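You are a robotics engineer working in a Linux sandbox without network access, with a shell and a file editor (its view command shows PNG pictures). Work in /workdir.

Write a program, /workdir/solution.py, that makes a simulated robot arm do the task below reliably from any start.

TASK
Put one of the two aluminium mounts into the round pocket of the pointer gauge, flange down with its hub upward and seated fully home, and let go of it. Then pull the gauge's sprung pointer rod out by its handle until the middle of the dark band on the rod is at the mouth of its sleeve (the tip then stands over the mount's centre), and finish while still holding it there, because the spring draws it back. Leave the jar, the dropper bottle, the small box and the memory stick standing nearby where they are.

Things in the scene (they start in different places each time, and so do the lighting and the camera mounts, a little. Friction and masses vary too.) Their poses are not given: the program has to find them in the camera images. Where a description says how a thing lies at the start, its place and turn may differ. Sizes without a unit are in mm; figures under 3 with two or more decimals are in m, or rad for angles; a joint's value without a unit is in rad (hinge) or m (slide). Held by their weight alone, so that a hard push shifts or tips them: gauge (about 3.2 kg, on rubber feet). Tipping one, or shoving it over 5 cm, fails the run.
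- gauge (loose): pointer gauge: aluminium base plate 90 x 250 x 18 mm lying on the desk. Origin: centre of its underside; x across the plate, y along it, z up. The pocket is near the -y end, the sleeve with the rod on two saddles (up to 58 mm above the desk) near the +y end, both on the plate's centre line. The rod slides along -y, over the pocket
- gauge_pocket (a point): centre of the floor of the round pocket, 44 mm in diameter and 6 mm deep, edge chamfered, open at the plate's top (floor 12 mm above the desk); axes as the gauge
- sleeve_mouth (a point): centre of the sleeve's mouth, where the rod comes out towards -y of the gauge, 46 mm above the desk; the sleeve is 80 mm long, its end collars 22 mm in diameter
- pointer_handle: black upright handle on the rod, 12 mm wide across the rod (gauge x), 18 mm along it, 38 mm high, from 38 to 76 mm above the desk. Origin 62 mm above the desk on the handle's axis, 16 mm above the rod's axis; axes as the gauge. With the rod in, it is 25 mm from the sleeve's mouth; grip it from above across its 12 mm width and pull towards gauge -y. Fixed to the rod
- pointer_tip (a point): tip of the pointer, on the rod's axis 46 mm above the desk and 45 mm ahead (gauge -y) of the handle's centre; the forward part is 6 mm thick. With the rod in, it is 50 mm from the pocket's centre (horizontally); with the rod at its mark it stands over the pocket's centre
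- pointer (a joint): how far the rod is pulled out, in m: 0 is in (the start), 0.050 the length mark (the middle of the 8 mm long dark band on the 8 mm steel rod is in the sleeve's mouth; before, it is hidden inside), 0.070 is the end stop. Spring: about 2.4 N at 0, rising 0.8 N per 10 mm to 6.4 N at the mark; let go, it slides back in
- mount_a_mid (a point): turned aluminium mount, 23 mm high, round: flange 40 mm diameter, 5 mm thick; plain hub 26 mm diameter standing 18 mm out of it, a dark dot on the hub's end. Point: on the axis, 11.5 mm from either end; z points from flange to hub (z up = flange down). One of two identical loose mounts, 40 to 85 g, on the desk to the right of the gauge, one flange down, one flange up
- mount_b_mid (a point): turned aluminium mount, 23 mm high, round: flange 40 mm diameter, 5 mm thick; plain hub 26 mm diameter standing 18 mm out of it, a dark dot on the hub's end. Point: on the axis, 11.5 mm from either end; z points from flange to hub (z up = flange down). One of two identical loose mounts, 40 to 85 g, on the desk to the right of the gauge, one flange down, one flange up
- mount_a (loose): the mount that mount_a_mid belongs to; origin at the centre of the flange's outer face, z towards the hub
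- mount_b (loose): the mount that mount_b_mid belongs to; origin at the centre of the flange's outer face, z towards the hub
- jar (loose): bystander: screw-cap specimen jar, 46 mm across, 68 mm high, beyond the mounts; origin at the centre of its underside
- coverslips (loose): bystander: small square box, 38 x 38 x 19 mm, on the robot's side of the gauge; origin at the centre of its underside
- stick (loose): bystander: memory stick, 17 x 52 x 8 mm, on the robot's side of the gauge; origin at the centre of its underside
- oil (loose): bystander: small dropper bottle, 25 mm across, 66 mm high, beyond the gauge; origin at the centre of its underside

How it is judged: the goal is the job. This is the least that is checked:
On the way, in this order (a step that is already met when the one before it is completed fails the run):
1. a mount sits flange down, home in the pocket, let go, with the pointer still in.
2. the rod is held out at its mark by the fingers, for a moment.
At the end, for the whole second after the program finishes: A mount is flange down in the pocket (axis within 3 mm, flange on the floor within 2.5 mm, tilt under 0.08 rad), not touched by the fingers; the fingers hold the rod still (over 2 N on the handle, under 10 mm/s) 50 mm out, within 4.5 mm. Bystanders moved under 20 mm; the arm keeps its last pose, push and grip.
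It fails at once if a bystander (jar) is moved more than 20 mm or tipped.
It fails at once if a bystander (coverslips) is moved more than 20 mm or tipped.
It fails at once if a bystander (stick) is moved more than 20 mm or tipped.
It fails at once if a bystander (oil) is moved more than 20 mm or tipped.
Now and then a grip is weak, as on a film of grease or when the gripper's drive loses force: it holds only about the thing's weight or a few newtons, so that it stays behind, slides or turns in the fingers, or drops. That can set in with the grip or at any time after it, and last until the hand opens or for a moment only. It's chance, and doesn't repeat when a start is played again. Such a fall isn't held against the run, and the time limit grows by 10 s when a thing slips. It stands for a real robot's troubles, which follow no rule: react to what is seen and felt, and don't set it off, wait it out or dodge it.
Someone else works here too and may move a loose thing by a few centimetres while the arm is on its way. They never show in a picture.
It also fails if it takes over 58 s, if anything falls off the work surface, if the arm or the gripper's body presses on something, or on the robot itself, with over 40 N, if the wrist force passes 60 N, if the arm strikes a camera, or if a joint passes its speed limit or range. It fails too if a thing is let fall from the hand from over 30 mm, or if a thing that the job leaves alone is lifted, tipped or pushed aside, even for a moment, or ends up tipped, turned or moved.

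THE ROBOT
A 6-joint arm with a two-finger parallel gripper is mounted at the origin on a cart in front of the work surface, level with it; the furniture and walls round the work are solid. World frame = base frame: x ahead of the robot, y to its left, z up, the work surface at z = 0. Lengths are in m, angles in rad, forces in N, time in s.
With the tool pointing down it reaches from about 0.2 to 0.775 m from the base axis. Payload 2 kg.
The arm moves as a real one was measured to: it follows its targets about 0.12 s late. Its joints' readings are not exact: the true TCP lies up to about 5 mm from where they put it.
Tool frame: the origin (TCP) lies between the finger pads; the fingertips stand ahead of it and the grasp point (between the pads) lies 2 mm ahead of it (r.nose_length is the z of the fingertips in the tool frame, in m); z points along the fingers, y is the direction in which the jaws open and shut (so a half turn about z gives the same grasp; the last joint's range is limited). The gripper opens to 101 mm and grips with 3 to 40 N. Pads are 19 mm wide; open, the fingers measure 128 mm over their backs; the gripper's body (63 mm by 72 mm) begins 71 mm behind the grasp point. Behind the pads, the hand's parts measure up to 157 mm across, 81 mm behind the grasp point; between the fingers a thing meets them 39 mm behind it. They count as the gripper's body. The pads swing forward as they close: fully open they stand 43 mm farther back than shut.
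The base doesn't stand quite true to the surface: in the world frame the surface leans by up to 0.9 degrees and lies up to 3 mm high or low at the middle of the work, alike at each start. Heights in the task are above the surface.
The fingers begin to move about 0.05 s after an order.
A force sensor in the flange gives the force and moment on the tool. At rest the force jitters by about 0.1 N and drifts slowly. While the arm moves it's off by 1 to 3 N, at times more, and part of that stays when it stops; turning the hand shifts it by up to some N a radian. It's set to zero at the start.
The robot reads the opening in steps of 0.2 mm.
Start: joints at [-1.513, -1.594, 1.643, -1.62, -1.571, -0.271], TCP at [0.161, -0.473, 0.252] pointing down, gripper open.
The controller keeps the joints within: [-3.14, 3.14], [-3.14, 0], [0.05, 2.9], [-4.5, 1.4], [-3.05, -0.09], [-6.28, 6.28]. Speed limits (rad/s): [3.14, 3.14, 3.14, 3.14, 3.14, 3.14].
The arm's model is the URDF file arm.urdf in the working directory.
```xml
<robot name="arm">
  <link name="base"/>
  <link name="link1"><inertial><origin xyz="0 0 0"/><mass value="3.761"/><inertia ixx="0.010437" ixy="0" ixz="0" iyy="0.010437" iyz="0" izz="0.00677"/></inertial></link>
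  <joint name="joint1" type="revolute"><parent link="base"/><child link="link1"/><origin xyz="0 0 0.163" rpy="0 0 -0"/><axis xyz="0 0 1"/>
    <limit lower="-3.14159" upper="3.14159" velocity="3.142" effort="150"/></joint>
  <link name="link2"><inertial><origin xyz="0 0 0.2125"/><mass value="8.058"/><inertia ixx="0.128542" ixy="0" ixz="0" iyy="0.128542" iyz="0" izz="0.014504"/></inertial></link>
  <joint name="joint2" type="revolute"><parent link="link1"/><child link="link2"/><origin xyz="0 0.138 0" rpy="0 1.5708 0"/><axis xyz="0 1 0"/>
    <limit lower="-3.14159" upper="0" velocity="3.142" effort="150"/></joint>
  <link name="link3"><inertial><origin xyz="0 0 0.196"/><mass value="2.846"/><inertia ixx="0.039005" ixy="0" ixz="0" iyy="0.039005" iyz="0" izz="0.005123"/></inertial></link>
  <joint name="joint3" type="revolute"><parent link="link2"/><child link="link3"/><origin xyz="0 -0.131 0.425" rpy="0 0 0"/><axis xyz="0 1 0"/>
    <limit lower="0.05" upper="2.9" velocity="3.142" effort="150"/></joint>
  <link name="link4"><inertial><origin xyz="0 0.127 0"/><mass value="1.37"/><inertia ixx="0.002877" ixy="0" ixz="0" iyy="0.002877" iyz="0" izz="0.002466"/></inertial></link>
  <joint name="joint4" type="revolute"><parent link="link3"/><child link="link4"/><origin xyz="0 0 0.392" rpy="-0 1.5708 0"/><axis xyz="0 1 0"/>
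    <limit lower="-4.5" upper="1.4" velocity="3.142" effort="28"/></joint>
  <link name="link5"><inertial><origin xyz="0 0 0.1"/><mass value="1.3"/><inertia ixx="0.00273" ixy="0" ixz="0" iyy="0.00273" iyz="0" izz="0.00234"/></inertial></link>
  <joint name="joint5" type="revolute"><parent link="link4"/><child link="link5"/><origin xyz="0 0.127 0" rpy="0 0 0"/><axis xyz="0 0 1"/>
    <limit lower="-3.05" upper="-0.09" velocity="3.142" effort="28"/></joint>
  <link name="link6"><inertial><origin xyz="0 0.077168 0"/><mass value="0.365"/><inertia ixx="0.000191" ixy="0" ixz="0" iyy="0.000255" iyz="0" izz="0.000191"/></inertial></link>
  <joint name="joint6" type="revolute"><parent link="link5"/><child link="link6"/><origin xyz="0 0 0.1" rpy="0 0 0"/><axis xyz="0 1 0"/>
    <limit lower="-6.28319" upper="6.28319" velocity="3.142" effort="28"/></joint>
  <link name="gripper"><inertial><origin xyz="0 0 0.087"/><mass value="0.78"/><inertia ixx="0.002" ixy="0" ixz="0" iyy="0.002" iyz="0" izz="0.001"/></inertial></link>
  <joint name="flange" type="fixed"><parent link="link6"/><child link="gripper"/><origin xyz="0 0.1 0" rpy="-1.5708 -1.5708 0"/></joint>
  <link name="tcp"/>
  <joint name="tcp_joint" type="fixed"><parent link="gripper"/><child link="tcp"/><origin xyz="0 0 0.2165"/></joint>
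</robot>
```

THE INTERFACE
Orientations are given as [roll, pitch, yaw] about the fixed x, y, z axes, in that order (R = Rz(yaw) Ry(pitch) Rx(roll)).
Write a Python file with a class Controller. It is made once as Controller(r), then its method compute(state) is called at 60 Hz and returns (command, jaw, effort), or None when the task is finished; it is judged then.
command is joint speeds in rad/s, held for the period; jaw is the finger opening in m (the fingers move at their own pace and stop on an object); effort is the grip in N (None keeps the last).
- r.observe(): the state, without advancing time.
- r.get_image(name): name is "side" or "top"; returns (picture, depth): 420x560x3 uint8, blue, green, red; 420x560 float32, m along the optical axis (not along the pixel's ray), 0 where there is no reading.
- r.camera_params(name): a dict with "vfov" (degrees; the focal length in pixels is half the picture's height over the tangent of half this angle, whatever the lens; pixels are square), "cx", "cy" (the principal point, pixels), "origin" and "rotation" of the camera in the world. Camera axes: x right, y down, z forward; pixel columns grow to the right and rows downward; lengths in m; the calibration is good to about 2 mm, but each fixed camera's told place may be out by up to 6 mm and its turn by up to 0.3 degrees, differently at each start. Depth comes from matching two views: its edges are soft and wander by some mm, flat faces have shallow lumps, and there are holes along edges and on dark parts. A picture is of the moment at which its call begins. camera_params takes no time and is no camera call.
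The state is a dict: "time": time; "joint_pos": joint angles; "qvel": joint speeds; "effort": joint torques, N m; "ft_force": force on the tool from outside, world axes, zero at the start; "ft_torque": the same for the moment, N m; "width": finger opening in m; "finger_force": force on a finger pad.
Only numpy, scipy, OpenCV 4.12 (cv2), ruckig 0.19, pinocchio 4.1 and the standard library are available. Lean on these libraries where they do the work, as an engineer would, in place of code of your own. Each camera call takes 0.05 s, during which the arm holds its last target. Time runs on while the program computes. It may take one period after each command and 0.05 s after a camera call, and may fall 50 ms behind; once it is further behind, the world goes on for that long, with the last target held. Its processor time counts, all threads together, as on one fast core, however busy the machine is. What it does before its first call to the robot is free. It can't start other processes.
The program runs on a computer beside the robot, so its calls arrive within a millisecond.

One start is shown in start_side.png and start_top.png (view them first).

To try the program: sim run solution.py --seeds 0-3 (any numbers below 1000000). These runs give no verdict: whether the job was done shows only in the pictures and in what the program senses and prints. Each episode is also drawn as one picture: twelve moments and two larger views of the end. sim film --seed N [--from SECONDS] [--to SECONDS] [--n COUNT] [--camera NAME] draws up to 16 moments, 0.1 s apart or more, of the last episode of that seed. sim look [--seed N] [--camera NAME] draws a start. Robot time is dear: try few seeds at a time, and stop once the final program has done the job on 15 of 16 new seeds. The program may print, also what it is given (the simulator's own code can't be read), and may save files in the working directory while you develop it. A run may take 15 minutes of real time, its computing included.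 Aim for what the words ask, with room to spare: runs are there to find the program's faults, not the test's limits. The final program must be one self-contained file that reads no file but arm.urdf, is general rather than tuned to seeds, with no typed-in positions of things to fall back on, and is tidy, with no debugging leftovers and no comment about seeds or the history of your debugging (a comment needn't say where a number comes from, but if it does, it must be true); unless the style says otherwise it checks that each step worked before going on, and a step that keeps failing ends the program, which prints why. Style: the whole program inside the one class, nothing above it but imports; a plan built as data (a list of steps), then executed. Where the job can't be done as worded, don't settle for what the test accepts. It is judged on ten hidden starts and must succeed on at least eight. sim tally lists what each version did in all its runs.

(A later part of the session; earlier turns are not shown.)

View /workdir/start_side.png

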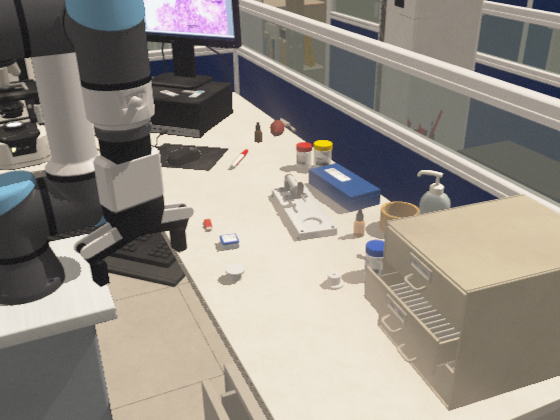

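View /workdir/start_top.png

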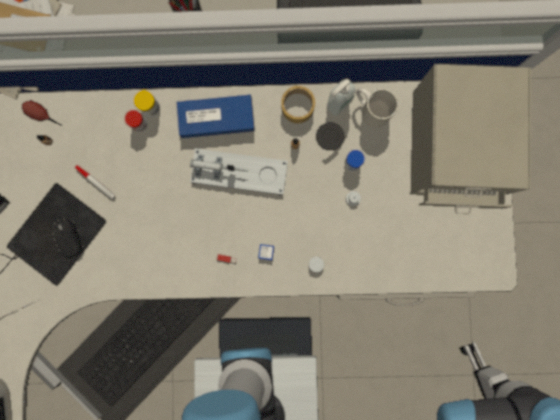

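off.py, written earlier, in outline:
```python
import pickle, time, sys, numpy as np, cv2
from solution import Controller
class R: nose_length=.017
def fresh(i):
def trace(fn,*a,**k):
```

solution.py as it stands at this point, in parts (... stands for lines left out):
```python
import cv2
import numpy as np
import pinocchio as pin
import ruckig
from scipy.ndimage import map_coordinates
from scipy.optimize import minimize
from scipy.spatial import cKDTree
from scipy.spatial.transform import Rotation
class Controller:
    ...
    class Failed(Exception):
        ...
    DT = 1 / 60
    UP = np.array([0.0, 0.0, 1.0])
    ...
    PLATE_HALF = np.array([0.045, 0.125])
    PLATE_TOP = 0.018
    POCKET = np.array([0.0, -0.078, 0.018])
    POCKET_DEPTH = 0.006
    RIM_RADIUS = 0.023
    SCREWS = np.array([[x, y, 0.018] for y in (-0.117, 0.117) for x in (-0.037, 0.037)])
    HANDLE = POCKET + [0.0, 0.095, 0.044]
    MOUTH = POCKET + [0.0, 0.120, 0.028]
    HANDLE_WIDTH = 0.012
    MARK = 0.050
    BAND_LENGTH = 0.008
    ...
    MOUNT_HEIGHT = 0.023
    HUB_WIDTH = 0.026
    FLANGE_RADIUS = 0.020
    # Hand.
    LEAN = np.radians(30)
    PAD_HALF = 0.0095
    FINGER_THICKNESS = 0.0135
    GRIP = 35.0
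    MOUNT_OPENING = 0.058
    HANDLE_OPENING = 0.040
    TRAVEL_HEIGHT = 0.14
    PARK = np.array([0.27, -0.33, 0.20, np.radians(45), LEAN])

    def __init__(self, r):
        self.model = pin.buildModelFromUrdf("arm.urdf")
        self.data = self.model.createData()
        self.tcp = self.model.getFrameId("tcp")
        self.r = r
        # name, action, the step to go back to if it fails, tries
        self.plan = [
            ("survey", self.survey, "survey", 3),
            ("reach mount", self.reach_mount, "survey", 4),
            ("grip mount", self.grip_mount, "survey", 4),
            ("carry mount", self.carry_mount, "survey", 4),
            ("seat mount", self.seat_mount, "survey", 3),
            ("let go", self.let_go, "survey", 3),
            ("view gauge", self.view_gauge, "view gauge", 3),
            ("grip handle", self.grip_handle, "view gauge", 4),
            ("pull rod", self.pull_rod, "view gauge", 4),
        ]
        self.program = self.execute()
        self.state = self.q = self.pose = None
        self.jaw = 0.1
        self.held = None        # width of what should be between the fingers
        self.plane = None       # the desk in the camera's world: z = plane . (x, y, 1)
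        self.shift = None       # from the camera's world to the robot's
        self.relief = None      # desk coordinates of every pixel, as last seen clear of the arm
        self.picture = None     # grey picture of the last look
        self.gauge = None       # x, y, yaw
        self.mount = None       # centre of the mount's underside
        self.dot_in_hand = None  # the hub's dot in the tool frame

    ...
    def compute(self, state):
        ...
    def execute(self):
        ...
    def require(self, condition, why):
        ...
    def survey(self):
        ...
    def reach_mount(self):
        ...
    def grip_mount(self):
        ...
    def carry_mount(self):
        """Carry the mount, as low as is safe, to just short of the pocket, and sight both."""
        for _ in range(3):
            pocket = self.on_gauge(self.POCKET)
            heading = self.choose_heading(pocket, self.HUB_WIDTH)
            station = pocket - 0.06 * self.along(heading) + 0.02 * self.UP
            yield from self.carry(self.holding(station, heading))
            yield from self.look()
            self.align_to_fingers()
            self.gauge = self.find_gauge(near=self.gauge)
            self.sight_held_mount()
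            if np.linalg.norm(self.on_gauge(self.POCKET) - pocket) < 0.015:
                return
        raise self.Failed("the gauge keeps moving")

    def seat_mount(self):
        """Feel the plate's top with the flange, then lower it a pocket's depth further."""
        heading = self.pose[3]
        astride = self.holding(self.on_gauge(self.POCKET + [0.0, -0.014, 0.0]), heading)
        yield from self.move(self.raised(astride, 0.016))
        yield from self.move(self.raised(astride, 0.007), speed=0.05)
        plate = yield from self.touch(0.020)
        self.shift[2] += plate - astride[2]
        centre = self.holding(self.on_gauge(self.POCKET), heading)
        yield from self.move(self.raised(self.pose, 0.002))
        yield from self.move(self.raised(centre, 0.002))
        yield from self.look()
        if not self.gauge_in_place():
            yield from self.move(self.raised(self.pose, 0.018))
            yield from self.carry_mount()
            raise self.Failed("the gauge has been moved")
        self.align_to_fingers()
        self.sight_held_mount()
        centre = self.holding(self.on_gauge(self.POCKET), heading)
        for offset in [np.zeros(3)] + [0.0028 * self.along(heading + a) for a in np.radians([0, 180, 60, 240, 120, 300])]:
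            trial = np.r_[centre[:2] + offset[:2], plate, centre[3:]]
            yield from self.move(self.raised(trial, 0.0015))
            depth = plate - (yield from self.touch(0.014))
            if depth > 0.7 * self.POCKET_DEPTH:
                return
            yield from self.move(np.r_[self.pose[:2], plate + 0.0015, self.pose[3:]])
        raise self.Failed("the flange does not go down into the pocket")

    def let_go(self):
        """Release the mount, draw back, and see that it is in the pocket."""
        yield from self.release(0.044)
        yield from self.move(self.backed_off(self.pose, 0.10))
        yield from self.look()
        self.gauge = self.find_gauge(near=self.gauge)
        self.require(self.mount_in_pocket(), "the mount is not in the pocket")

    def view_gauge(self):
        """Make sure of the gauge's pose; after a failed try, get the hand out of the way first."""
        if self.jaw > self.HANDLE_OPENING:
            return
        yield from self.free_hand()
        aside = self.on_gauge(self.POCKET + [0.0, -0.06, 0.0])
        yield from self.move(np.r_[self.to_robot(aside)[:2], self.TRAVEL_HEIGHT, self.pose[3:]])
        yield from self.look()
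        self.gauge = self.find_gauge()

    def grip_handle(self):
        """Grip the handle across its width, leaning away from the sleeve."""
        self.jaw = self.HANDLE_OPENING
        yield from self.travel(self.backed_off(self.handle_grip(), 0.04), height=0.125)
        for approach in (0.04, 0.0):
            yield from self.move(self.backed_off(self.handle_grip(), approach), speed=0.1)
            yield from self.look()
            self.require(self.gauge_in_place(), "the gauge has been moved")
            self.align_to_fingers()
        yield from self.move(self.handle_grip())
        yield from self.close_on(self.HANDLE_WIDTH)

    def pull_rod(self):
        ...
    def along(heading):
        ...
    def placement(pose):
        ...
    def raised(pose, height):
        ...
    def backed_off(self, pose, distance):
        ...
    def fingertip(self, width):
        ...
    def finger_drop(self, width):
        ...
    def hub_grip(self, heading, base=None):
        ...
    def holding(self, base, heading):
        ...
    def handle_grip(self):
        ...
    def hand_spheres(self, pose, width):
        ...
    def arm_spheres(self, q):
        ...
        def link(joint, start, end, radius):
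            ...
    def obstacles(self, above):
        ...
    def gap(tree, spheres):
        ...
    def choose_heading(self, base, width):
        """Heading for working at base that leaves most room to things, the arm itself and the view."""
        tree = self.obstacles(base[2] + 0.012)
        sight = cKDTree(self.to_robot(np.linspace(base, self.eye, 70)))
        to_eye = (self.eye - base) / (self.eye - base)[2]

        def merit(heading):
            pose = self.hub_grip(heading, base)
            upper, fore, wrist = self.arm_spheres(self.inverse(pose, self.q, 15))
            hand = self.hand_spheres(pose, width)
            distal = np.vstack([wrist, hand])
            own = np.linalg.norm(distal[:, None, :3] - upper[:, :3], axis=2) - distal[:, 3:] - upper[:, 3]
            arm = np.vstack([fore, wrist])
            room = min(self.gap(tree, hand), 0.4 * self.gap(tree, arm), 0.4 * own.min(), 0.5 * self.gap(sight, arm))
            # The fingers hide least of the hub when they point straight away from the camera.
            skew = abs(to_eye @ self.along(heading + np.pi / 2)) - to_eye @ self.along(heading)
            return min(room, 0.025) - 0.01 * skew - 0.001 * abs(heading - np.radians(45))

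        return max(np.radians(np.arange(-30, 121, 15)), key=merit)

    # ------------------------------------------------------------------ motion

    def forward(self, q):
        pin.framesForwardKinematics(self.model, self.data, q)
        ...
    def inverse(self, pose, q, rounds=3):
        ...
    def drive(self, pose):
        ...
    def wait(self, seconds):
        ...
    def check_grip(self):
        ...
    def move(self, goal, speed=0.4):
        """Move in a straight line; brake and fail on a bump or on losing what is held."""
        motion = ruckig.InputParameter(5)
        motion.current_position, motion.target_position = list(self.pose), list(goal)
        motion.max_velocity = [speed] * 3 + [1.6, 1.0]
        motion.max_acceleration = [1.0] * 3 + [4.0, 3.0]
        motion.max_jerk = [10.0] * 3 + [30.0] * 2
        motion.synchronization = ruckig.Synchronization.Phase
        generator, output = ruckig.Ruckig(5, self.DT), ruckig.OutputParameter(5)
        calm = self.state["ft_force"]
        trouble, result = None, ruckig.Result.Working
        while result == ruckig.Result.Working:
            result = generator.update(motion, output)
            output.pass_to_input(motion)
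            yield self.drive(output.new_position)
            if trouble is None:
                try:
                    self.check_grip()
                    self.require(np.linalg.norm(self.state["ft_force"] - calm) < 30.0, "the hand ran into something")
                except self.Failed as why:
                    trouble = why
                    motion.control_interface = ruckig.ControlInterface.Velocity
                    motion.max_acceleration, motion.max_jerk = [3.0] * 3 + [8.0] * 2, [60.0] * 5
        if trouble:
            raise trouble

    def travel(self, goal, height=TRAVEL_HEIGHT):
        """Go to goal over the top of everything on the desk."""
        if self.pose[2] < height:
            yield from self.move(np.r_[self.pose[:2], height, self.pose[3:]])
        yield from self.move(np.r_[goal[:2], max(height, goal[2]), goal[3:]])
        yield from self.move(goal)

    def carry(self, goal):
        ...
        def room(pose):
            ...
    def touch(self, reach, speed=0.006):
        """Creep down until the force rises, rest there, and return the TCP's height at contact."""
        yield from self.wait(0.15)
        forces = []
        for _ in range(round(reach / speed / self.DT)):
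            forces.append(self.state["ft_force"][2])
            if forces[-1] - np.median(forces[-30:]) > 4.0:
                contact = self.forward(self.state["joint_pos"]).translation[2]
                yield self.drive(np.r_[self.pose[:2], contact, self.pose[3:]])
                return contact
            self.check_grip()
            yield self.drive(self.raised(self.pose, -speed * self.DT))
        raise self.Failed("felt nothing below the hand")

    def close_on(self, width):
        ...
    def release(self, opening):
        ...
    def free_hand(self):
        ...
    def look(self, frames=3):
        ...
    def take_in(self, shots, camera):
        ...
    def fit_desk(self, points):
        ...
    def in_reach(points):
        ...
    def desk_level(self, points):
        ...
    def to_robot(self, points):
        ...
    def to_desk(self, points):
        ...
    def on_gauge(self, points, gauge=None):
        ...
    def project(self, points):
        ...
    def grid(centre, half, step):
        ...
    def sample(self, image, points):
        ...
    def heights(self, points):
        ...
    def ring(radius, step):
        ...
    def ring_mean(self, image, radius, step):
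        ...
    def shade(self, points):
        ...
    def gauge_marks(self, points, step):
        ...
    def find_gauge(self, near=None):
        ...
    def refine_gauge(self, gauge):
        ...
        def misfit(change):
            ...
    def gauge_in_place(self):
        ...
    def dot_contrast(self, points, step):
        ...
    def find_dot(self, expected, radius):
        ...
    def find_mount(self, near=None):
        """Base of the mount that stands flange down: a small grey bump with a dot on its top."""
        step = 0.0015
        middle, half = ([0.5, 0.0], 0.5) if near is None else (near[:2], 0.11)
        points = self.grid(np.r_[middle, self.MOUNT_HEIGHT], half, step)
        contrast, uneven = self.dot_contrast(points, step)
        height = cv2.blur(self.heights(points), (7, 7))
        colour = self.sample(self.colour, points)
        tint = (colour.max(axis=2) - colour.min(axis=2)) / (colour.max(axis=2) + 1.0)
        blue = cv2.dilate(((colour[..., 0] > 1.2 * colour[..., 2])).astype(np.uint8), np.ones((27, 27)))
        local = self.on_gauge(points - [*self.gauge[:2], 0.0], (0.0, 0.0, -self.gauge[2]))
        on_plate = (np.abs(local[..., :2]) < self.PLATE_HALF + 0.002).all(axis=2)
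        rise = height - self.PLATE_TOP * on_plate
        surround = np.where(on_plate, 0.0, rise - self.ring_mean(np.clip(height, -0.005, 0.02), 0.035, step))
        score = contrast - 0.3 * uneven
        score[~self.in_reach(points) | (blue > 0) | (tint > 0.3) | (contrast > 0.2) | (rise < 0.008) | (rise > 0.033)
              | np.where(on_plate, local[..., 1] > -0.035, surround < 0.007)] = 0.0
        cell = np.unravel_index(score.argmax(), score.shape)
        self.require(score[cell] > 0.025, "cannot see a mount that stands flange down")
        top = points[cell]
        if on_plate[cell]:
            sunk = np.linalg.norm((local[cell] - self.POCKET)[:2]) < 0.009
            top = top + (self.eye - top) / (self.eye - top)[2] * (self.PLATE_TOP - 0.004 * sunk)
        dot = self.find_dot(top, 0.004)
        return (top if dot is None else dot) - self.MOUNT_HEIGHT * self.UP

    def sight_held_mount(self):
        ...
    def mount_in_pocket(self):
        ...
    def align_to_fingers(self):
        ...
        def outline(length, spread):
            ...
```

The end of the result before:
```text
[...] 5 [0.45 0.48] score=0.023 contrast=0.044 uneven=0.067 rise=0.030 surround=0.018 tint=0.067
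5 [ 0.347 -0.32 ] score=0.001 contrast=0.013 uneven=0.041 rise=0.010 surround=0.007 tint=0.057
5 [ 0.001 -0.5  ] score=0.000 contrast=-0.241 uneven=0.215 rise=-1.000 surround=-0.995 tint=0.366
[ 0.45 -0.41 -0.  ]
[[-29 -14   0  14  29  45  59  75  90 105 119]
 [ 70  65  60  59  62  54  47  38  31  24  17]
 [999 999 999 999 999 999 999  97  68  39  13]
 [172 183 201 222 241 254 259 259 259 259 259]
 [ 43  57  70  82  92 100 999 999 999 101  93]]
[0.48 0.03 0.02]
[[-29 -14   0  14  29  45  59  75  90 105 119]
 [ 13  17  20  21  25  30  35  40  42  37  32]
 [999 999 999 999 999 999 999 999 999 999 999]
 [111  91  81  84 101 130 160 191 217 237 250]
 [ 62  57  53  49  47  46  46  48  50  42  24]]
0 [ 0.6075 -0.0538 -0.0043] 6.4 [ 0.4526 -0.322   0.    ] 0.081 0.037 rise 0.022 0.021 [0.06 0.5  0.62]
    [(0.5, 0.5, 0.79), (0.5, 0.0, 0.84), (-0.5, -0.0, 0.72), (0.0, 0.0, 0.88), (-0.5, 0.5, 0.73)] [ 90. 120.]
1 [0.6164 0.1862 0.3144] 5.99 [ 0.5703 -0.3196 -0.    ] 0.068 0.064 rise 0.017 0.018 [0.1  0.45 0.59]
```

```bash
cd /workdir; python3 - <<'E'
s=open('solution.py').read()
def rep(a,b):
    global s
    assert s.count(a)==1,a
    s=s.replace(a,b)
rep('''            ("seat mount", self.seat_mount, "survey", 3),
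            ("let go", self.let_go, "survey", 3),
            ("view gauge", self.view_gauge, "view gauge", 3),
            ("grip handle", self.grip_handle, "view gauge", 4),
            ("pull rod", self.pull_rod, "view gauge", 4),
''','''            ("seat mount", self.seat_mount, "carry mount", 4),
            ("let go", self.let_go, "survey", 3),
            ("inspect gauge", self.inspect_gauge, "survey", 3),
            ("grip handle", self.grip_handle, "inspect gauge", 4),
            ("pull rod", self.pull_rod, "inspect gauge", 4),
''')
rep('''        if not self.gauge_in_place():
            yield from self.move(self.raised(self.pose, 0.018))
            yield from self.carry_mount()
            raise self.Failed("the gauge has been moved")
''','''        self.require(self.gauge_in_place(), "the gauge has been moved")
''')
a=s.index('    def let_go'); b=s.index('    def grip_handle')
s=s[:a]+'''    def let_go(self):
        yield from self.release(0.044)

    def inspect_gauge(self):
        """Draw the hand back, take the gauge's pose afresh, and see that the mount is in the pocket."""
        yield from self.free_hand()
        for distance in (0.07, 0.16):
            aside = self.to_robot(self.on_gauge(self.POCKET)) - distance * self.along(self.pose[3])
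            yield from self.move(np.r_[aside[:2], self.TRAVEL_HEIGHT, self.pose[3:]])
            yield from self.look()
            self.gauge = self.find_gauge(near=self.gauge)
            if self.mount_in_pocket():
                return
        raise self.Failed("the mount is not in the pocket")

'''+s[b:]
rep('''        for _ in range(3):
            pocket''','''        self.check_grip()
        for _ in range(3):
            pocket''')
rep("score = contrast - 0.3 * uneven","score = contrast - 0.5 * uneven")
rep("([0.5, 0.0], 0.5) if near","([0.5, -0.17], 0.4) if near")
rep("| np.where(on_plate, local[..., 1] > -0.035, surround < 0.007)] = 0.0","| np.where(on_plate, local[..., 1] > -0.035, (surround < 0.007) | (points[..., 1] > self.gauge[1]))] = 0.0")
rep("score[cell] > 0.025","score[cell] > 0.02")
rep("0.5 * self.gap(sight, arm))","0.8 * self.gap(sight, arm))")
rep("min(room, 0.025) - 0.01 * skew - 0.001 * abs(heading - np.radians(45))","min(room, 0.03) - 0.01 * skew - 0.002 * abs(heading - np.radians(60))")
rep("np.arange(-30, 121, 15)","np.arange(-15, 106, 15)")
rep("self.travel(self.backed_off(self.handle_grip(), 0.04), height=0.125)","self.travel(self.backed_off(self.handle_grip(), 0.04))")
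rep("def travel(self, goal, height=TRAVEL_HEIGHT):\n        \"\"\"Go to goal over the top of everything on the desk.\"\"\"\n","def travel(self, goal):\n        \"\"\"Go to goal over the top of everything on the desk.\"\"\"\n        height = self.TRAVEL_HEIGHT\n")
rep("TRAVEL_HEIGHT = 0.14","TRAVEL_HEIGHT = 0.13")
open('solution.py','w').write(s)
E
cat > devtail.py <<'E'

import pickle
Base=Controller
class Controller(Base):
    def __init__(s,r):
        super().__init__(r); s.pics=[]; s.log=[]; s.cur=''
        s.plan=[(n,s.wrap(n,a),f,t) for n,a,f,t in s.plan]
    def say(s,*a): print(f"{s.state['time']:5.1f}",*a)
    def wrap(s,n,a):
        def g():
            s.cur=n; yield from a()
            s.say('OK',n,'hd',round(np.degrees(s.pose[3])),'w',round(s.state['width']*1e3,1), *(['gauge',s.gauge.round(4),'mount',s.mount.round(4)] if n in('survey','inspect gauge') else []))
        return g
    def take_in(s,shots,cam):
        super().take_in(shots,cam)
        if not s.pics: s.id=f"{cam['origin'][0]*1e5:.0f}"; print('ID',s.id)
        s.pics.append(dict(n=s.cur,t=s.state['time'],col=s.colour[80:330,130:480].astype('f2'),pose=s.pose.copy(),q=s.q.copy(),w=s.state['width'],cam=cam,shift=s.shift.copy(),plane=s.plane,gauge=s.gauge,mount=None if s.mount is None else s.mount.copy(),dih=s.dot_in_hand,held=s.held,dep=(np.median([x[1] for x in shots],0)[80:330,130:480]*1e4).astype('u2')))
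    def align_to_fingers(s):
        super().align_to_fingers(); s.say('  shift',(s.shift*1e3).round(1))
    def find_dot(s,e,r):
        d=super().find_dot(e,r)
        if r>.005: s.say('  dot',None if d is None else ((d-e)[:2]*1e3).round(1))
        return d
    def refine_gauge(s,g):
        n=super().refine_gauge(g)
        if s.gauge is not None: s.say('  gauge d',((n-s.gauge)*1e3).round(1))
        return n
    def touch(s,*a,**k):
        z0=s.pose[2]; z=yield from super().touch(*a,**k); s.say('  touch',round(z*1e3,1),'after',round((z0-z)*1e3,1)); return z
    def compute(s,st):
        o=super().compute(st)
        s.log.append(np.r_[st['time'],s.pose[:3],s.forward(st['joint_pos']).translation,st['ft_force'],st['width'],st['finger_force'],s.jaw])
        if o is None or (st['time']>56.5 and not hasattr(s,'sv')):
            s.sv=1; pickle.dump((s.pics,np.array(s.log)),open(f'data/run{s.id}.pkl','wb'))
        return o
E
cat > go.sh <<'E'
cat solution.py devtail.py > dev.py; sim run dev.py --seeds $1
E
sh go.sh 0-1
```

```text
seed 0: ran (22.32 s, 0.37 s of it while the program computed)
  peaks (forces smoothed over 0.04 s; joint_speed as a share of its limit): {'wrist_N': 10.05, 'joint_speed': 0.37}
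  printed:
    ID 43276
      0.4 OK survey hd -71 w 100.1 gauge [ 0.5015  0.0925 -0.343 ] mount [ 0.5666 -0.133  -0.    ]
      3.6   shift [ 1.   0.5 -9.5]
      3.6 OK reach mount hd 60 w 58.0
      5.7   touch 15.3 after 6.9
      6.5   shift [ 0.5  0.5 -4.5]
      6.5   dot [-0. -0.]
      7.4 OK grip mount hd 60 w 23.4
      9.2   shift [-0.5  1.  -4.5]
      9.2   gauge d [-0.  -0.4  3.7]
      9.2   dot [0.4 0.7]
      9.2 OK carry mount hd 60 w 23.4
     11.6   touch 49.6 after 7.1
     12.6   shift [-0.5  2.  -4.6]
     12.6   dot [-0.4  0.8]
     14.2   touch 43.5 after 7.5
     14.2 OK seat mount hd 60 w 23.4
     14.4 OK let go hd 60 w 43.0
     15.9   gauge d [ 0.   0.4 -1.2]
     15.9   dot [-0.1 -0.5]
     15.9 OK inspect gauge hd 60 w 44.1 gauge [ 0.5015  0.0925 -0.3405] mount [ 0.5666 -0.1329  0.    ]
     17.7   shift [-1.5  3.  -4.6]
     18.7   shift [-1.   2.5 -4.6]
     19.5 OK grip handle hd 70 w 11.0
     21.0 OK pull rod hd 70 w 11.0
    21.0 s: mount seated, rod held at its mark.
seed 1: stopped at 9.38 s: the force at the wrist passed 60 N (9.38 s, 0.38 s of it while the program computed)
  peaks (forces smoothed over 0.04 s; joint_speed as a share of its limit): {'wrist_N': 60.28, 'joint_speed': 0.35}
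  printed:
    ID 43251
      0.5 OK survey hd -71 w 100.1 gauge [0.6163 0.1861 0.314 ] mount [ 0.5702 -0.3198  0.    ]
      3.3   shift [ 8.5 -9.5 -0.9]
      3.3 OK reach mount hd 15 w 58.0
      8.0   touch 16.3 after 23.1
      8.6   shift [  9. -13. -12.]
      8.6   dot [-0.1 -0.3]
seed 0 drawn, picture: /workdir/pics/film_9_0.png
seed 1 drawn, picture: /workdir/pics/film_9_1.png
2 run
```

View /workdir/pics/film_9_1.png

```bash
cd /workdir; cat > rv.py <<'E'
from off import *
def loadrun(id): return pickle.load(open(f'data/run{id}.pkl','rb'))
def restore(p):
    c=Controller(R()); c.state={'width':p['w']}; c.q=p['q']; c.pose=p['pose']; c.plane=p['plane']; c.shift=p['shift'].copy(); c.relief=np.full((420,560,3),np.nan)
    c.gauge=p['gauge']; c.mount=p['mount']; c.dot_in_hand=p['dih']; c.held=p['held']
    col=np.zeros((420,560,3),'f4'); col[80:330,130:480]=p['col']; dep=np.zeros((420,560),'f4'); dep[80:330,130:480]=p['dep']/1e4
    c.take_in([(col,dep)],p['cam']); return c
if __name__=='__main__':
    pics,log=loadrun(sys.argv[1]); t=[]
    for p in pics[1:]:
        c=restore(p); m=c.to_desk(p['pose'][:3]); m[:2]+=.03*c.along(p['pose'][3])[:2]
        im=np.clip(c.sample(c.colour,c.grid(m,.09,.00045)[::-1,::-1])*1.3,0,255).astype('u1'); cv2.putText(im,f"{p['n']} {p['t']:.1f}",(3,15),0,.6,(0,0,255)); t.append(im)
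    while len(t)%4: t.append(t[0]*0)
    cv2.imwrite('v.png',np.vstack([np.hstack(t[k:k+4]) for k in range(0,len(t),4)]))
E
python3 rv.py 43276; python3 -c "
from rv import *
np.set_printoptions(suppress=True,linewidth=200,precision=2)
p,l=loadrun(43276); l[:,1:7]*=1e3; l[:,[10,12]]*=1e3
print(l[(l[:,0]>5.5)&(l[:,0]<6)][::2]); print(l[(l[:,0]>6.6)&(l[:,0]<8)][::4]); print(l[l[:,0]>18.8][::5])"
```

View /workdir/v.png

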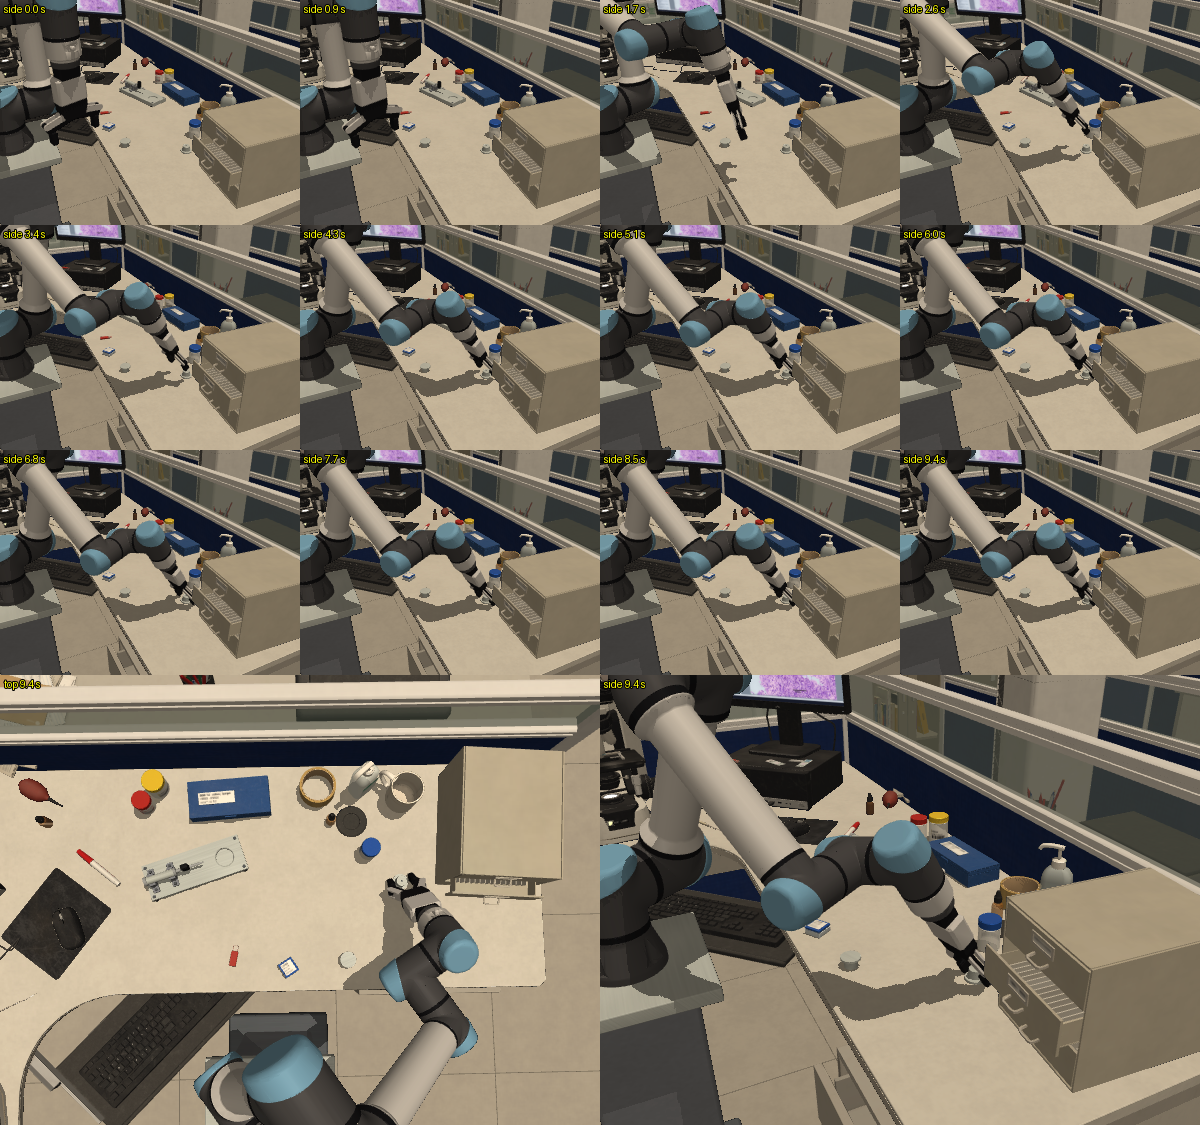

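```text
[[   5.51  565.6  -135.86   15.45  565.6  -135.87   16.22   -6.85   -9.37   -2.63   58.03    0.     58.  ]
 [   5.54  565.6  -135.86   15.25  565.6  -135.87   16.02   -6.64   -9.53   -3.09   58.03    0.     58.  ]
 [   5.58  565.6  -135.86   15.05  565.6  -135.86   15.82   -6.7    -9.15   -3.02   58.03    0.09   58.  ]
 [   5.61  565.6  -135.86   14.85  565.62 -135.86   15.64   -6.79   -8.98   -1.68   58.03    0.44   58.  ]
 [   5.64  565.6  -135.86   14.65  565.65 -135.87   15.48   -7.29   -9.09   -1.11   58.03    0.93   58.  ]
 [   5.67  565.6  -135.86   15.34  565.7  -135.88   15.34   -7.85   -9.1     1.57   58.03    2.11   58.  ]
 [   5.71  565.6  -135.86   15.4   565.74 -135.88   15.25   -9.42   -9.27    3.89   58.03    3.36   58.  ]
 [   5.74  565.6  -135.86   15.83  565.74 -135.89   15.28   -9.01   -8.96    2.88   58.03    2.79   58.  ]
 [   5.78  565.6  -135.86   17.01  565.7  -135.87   15.38   -8.2    -9.03    0.87   58.03    1.68   58.  ]
 [   5.81  565.6  -135.86   19.07  565.65 -135.86   15.54   -6.97   -8.54   -2.09   58.03    0.62   58.  ]
 [   5.84  565.6  -135.86   21.71  565.59 -135.84   15.95   -6.18   -9.48   -3.5    58.03    0.01   58.  ]
 [   5.88  565.6  -135.86   24.55  565.51 -135.8    16.83   -6.51   -9.58   -3.34   58.03    0.     58.  ]
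 [   5.91  565.6  -135.86   27.24  565.47 -135.77   18.31   -6.62   -9.34   -3.53   58.03    0.     58.  ]
 [   5.94  565.6  -135.86   29.39  565.48 -135.78   20.31   -6.21   -9.18   -3.61   58.03    0.     58.  ]
 [   5.97  565.6  -135.86   30.67  565.52 -135.8    22.62   -6.57   -9.3    -2.69   58.03    0.     58.  ]]
[[   6.61  565.09 -135.89   31.26  565.48 -135.93   31.27   -6.35   -8.88   -3.69   58.03    0.     58.  ]
 [   6.67  565.09 -135.89   31.26  565.26 -135.89   31.26   -6.66   -8.96   -3.05   58.03    0.     58.  ]
 [   6.74  565.09 -135.89   31.26  565.15 -135.88   31.26   -6.63   -8.78   -3.34   58.03    0.     58.  ]
 [   6.81  565.09 -135.89   31.26  565.12 -135.88   31.27   -6.38   -9.26   -3.44   58.03    0.      0.  ]
 [   6.88  565.09 -135.89   31.26  565.1  -135.89   31.26   -6.64   -9.14   -3.61   53.01    0.      0.  ]
 [   6.94  565.09 -135.89   31.26  565.1  -135.88   31.26   -6.55   -8.81   -3.68   44.45    0.      0.  ]
 [   7.01  565.09 -135.89   31.26  565.09 -135.88   31.26   -6.46   -9.11   -3.28   36.08    0.      0.  ]
 [   7.08  565.09 -135.89   31.26  565.09 -135.88   31.25   -6.47   -8.87   -3.51   27.53    0.      0.  ]
 [   7.14  565.09 -135.89   31.26  565.35 -135.95   31.58   -6.87   -8.75    0.63   23.44   31.34    0.  ]
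 [   7.21  565.09 -135.89   31.26  565.34 -135.95   31.58   -7.02   -9.02    0.59   23.44   31.35    0.  ]
 [   7.28  565.09 -135.89   31.26  565.34 -135.95   31.58   -6.61   -8.78    0.26   23.44   31.35    0.  ]
 [   7.34  565.09 -135.89   31.26  565.34 -135.94   31.58   -6.72   -9.04    0.44   23.44   31.35    0.  ]
 [   7.41  565.09 -135.89   31.47  565.34 -135.94   31.58   -7.04   -9.06    0.67   23.44   31.35    0.  ]
 [   7.47  565.09 -135.89   33.9   565.31 -135.93   31.62   -5.97   -8.77   -1.91   23.44   31.25    0.  ]
 [   7.54  565.09 -135.89   40.51  564.99 -135.83   32.26   -6.36   -7.98   -4.57   23.44   31.03    0.  ]
 [   7.61  565.09 -135.89   50.01  564.86 -135.74   35.62   -6.78   -8.94   -5.25   23.44   31.03    0.  ]
 [   7.67  565.09 -135.89   59.66  564.88 -135.76   42.29   -7.58   -8.99   -4.68   23.44   31.03    0.  ]
 [   7.74  565.09 -135.89   66.69  565.01 -135.85   51.02   -7.02   -8.62   -3.67   23.44   31.03    0.  ]
 [   7.81  565.09 -135.89   69.51  565.17 -135.97   59.52   -6.2    -8.96   -3.64   23.44   31.03    0.  ]
 [   7.88  565.09 -135.89   69.82  565.27 -136.04   65.54   -6.49   -8.46   -2.94   23.44   31.03    0.  ]
 [   7.94  564.6  -135.48   69.82  565.25 -136.02   68.42   -6.82   -8.87   -3.32   23.44   31.03    0.  ]]
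[[ 18.82 505.51 109.09  70.86 505.24 109.35  70.86  -6.28  -9.89  -2.61  39.99   0.    40.  ]
 [ 18.9  505.51 109.09  70.86 505.44 109.16  70.87  -6.01 -10.5   -2.93  39.99   0.    40.  ]
 [ 18.98 505.51 109.09  70.86 505.5  109.11  70.86  -5.85 -10.55  -2.84  39.99   0.     0.  ]
 [ 19.07 505.51 109.09  70.86 505.51 109.1   70.86  -5.97 -10.39  -2.92  32.92   0.     0.  ]
 [ 19.15 505.51 109.09  70.86 505.51 109.1   70.86  -5.53 -10.42  -2.86  22.32   0.     0.  ]
 [ 19.23 505.56 109.08  70.86 505.69 109.01  70.94   4.75 -15.15  -2.4   11.9    5.71   0.  ]
 [ 19.32 505.58 109.07  70.86 506.01 108.75  71.17  -3.31 -12.94  -1.5   10.97  31.75   0.  ]
 [ 19.4  505.6  109.06  70.86 506.03 108.75  71.17  -4.05 -13.35  -1.02  10.97  31.75   0.  ]
 [ 19.48 505.61 109.06  70.86 506.04 108.74  71.17  -4.17 -12.74  -1.41  10.97  31.77   0.  ]
 [ 19.57 505.27 108.1   70.86 506.04 108.74  71.18  -4.04 -13.08  -0.45  10.97  31.79   0.  ]
 [ 19.65 503.91 104.26  70.87 505.83 108.36  71.19  -0.67  -8.56  -4.01  10.97  31.08   0.  ]
 [ 19.73 502.44 100.1   70.88 504.95 105.91  71.19  -0.54  -8.47  -3.62  10.97  31.01   0.  ]
 [ 19.82 500.96  95.93  70.9  503.64 102.21  71.18  -0.74  -8.8   -4.08  10.97  30.98   0.  ]
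 [ 19.9  499.48  91.76  70.91 502.21  98.17  71.18  -0.92  -8.18  -4.72  10.97  30.91   0.  ]
 [ 19.98 498.01  87.6   70.92 500.74  94.05  71.19   0.    -8.16  -4.96  10.97  30.85   0.  ]
 [ 20.07 496.53  83.43  70.93 499.27  89.91  71.2    0.89  -7.41  -5.94  10.97  30.79   0.  ]
 [ 20.15 495.05  79.26  70.94 497.8   85.77  71.21   1.03  -7.85  -5.18  10.97  30.74   0.  ]
 [ 20.23 493.58  75.1   70.95 496.33  81.63  71.21   0.55  -7.26  -6.34  10.97  30.69   0.  ]
 [ 20.32 492.1   70.93  70.96 494.85  77.48  71.21   1.56  -6.65  -5.86  10.97  30.64   0.  ]
 [ 20.4  490.63  66.76  70.97 493.38  73.34  71.23   1.23  -6.36  -6.12  10.97  30.59   0.  ]
 [ 20.48 489.26  62.91  70.98 491.9   69.2   71.23   1.62  -6.13  -6.66  10.97  30.54   0.  ]
 [ 20.57 488.91  61.93  70.98 490.53  65.3   71.24   1.56  -6.    -6.75  10.97  30.51   0.  ]
 [ 20.65 488.91  61.93  70.98 489.73  63.05  71.25   1.83  -5.87  -6.85  10.97  30.48   0.  ]
 [ 20.73 488.91  61.93  70.98 489.48  62.39  71.25   1.78  -5.26  -6.9   10.97  30.5    0.  ]
 [ 20.82 488.91  61.93  70.98 489.46  62.21  71.28   2.36  -5.68  -6.63  10.97  30.51   0.  ]]
```

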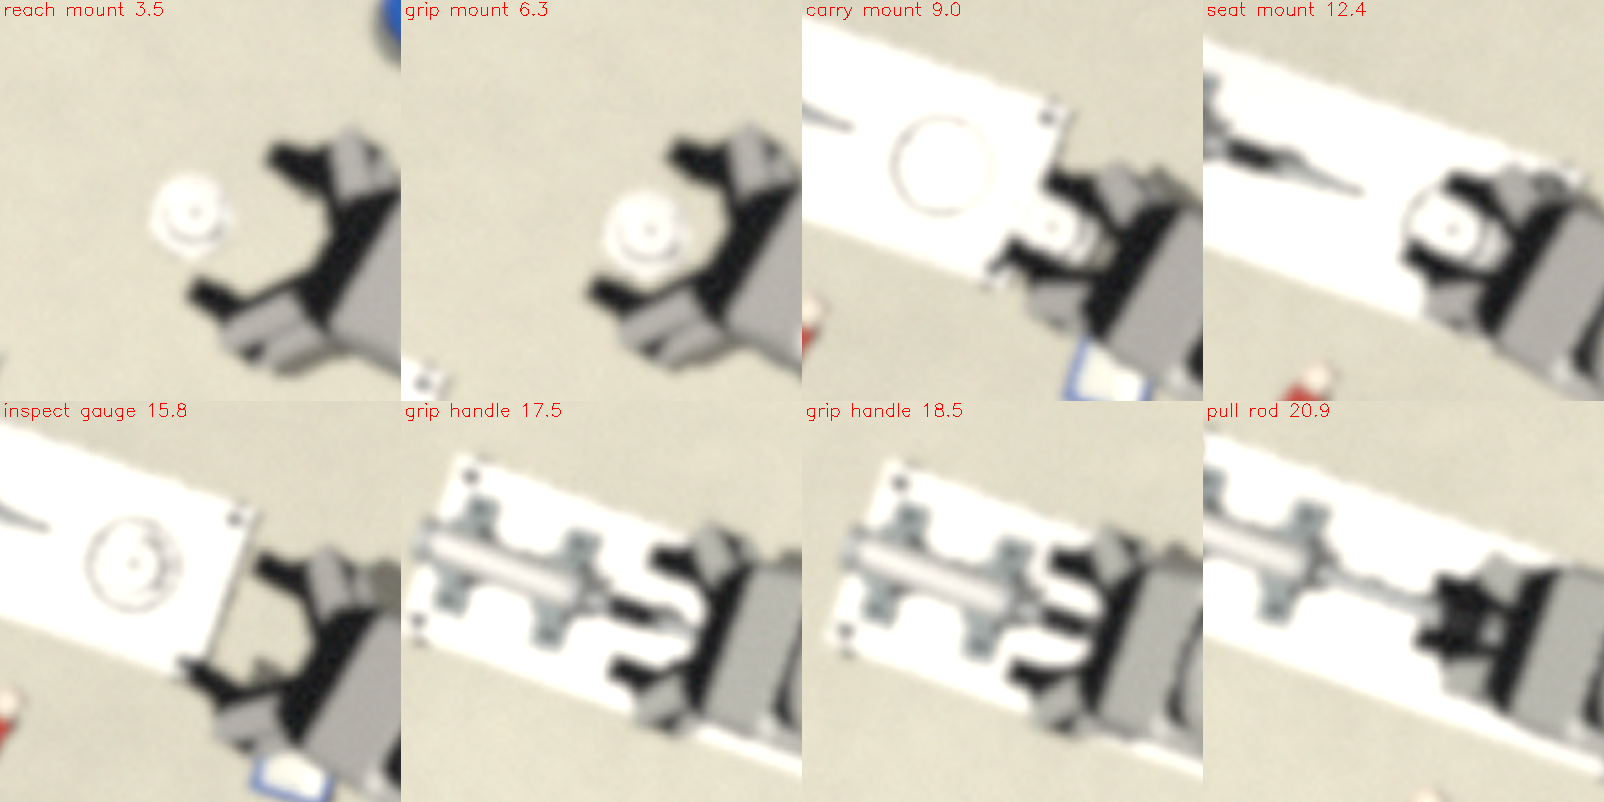

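```bash
cd /workdir; cat > band.py <<'E'
from rv import *
np.set_printoptions(linewidth=250,suppress=True,precision=0)
rows=[]
for id in sys.argv[1:]:
    pics,log=loadrun(id); t=[]
    for p in ([p for p in pics if p['n']=='grip handle'][-1],pics[-1]):
        c=restore(p)
        X,Y=np.meshgrid(np.arange(-.025,.025,.00025),np.arange(.04,-.1,-.00025),indexing='ij')
        g=c.on_gauge(np.dstack([X,Y,0*X])+c.MOUTH); im=np.clip(c.sample(c.colour,g),0,255).astype('u1')
        print(id,im[96:104].mean((0,2))[120:260:4])
        for y in(160,176): cv2.line(im,(y,0),(y,60),(0,0,255))
        t.append(im)
    rows.append(np.hstack(t))
cv2.imwrite('v.png',np.vstack(rows))
E
python3 band.py 43276
```

View /workdir/v.png

View /workdir/pics/film_9_0.png

```text
43276 [181. 179. 176. 173. 168. 159. 150. 140. 130. 124. 121. 122. 126. 132. 136. 139. 142. 142. 140. 137. 131. 121. 112. 101.  87.  77.  65.  55.  50.  46.  47.  50.  50.  48.  46.]
43276 [182. 180. 175. 171. 166. 157. 149. 138. 124. 113. 104. 103. 107. 116. 124. 133. 139. 141. 142. 145. 146. 148. 150. 152. 153. 153. 152. 152. 153. 154. 155. 155. 155. 154. 152.]
```

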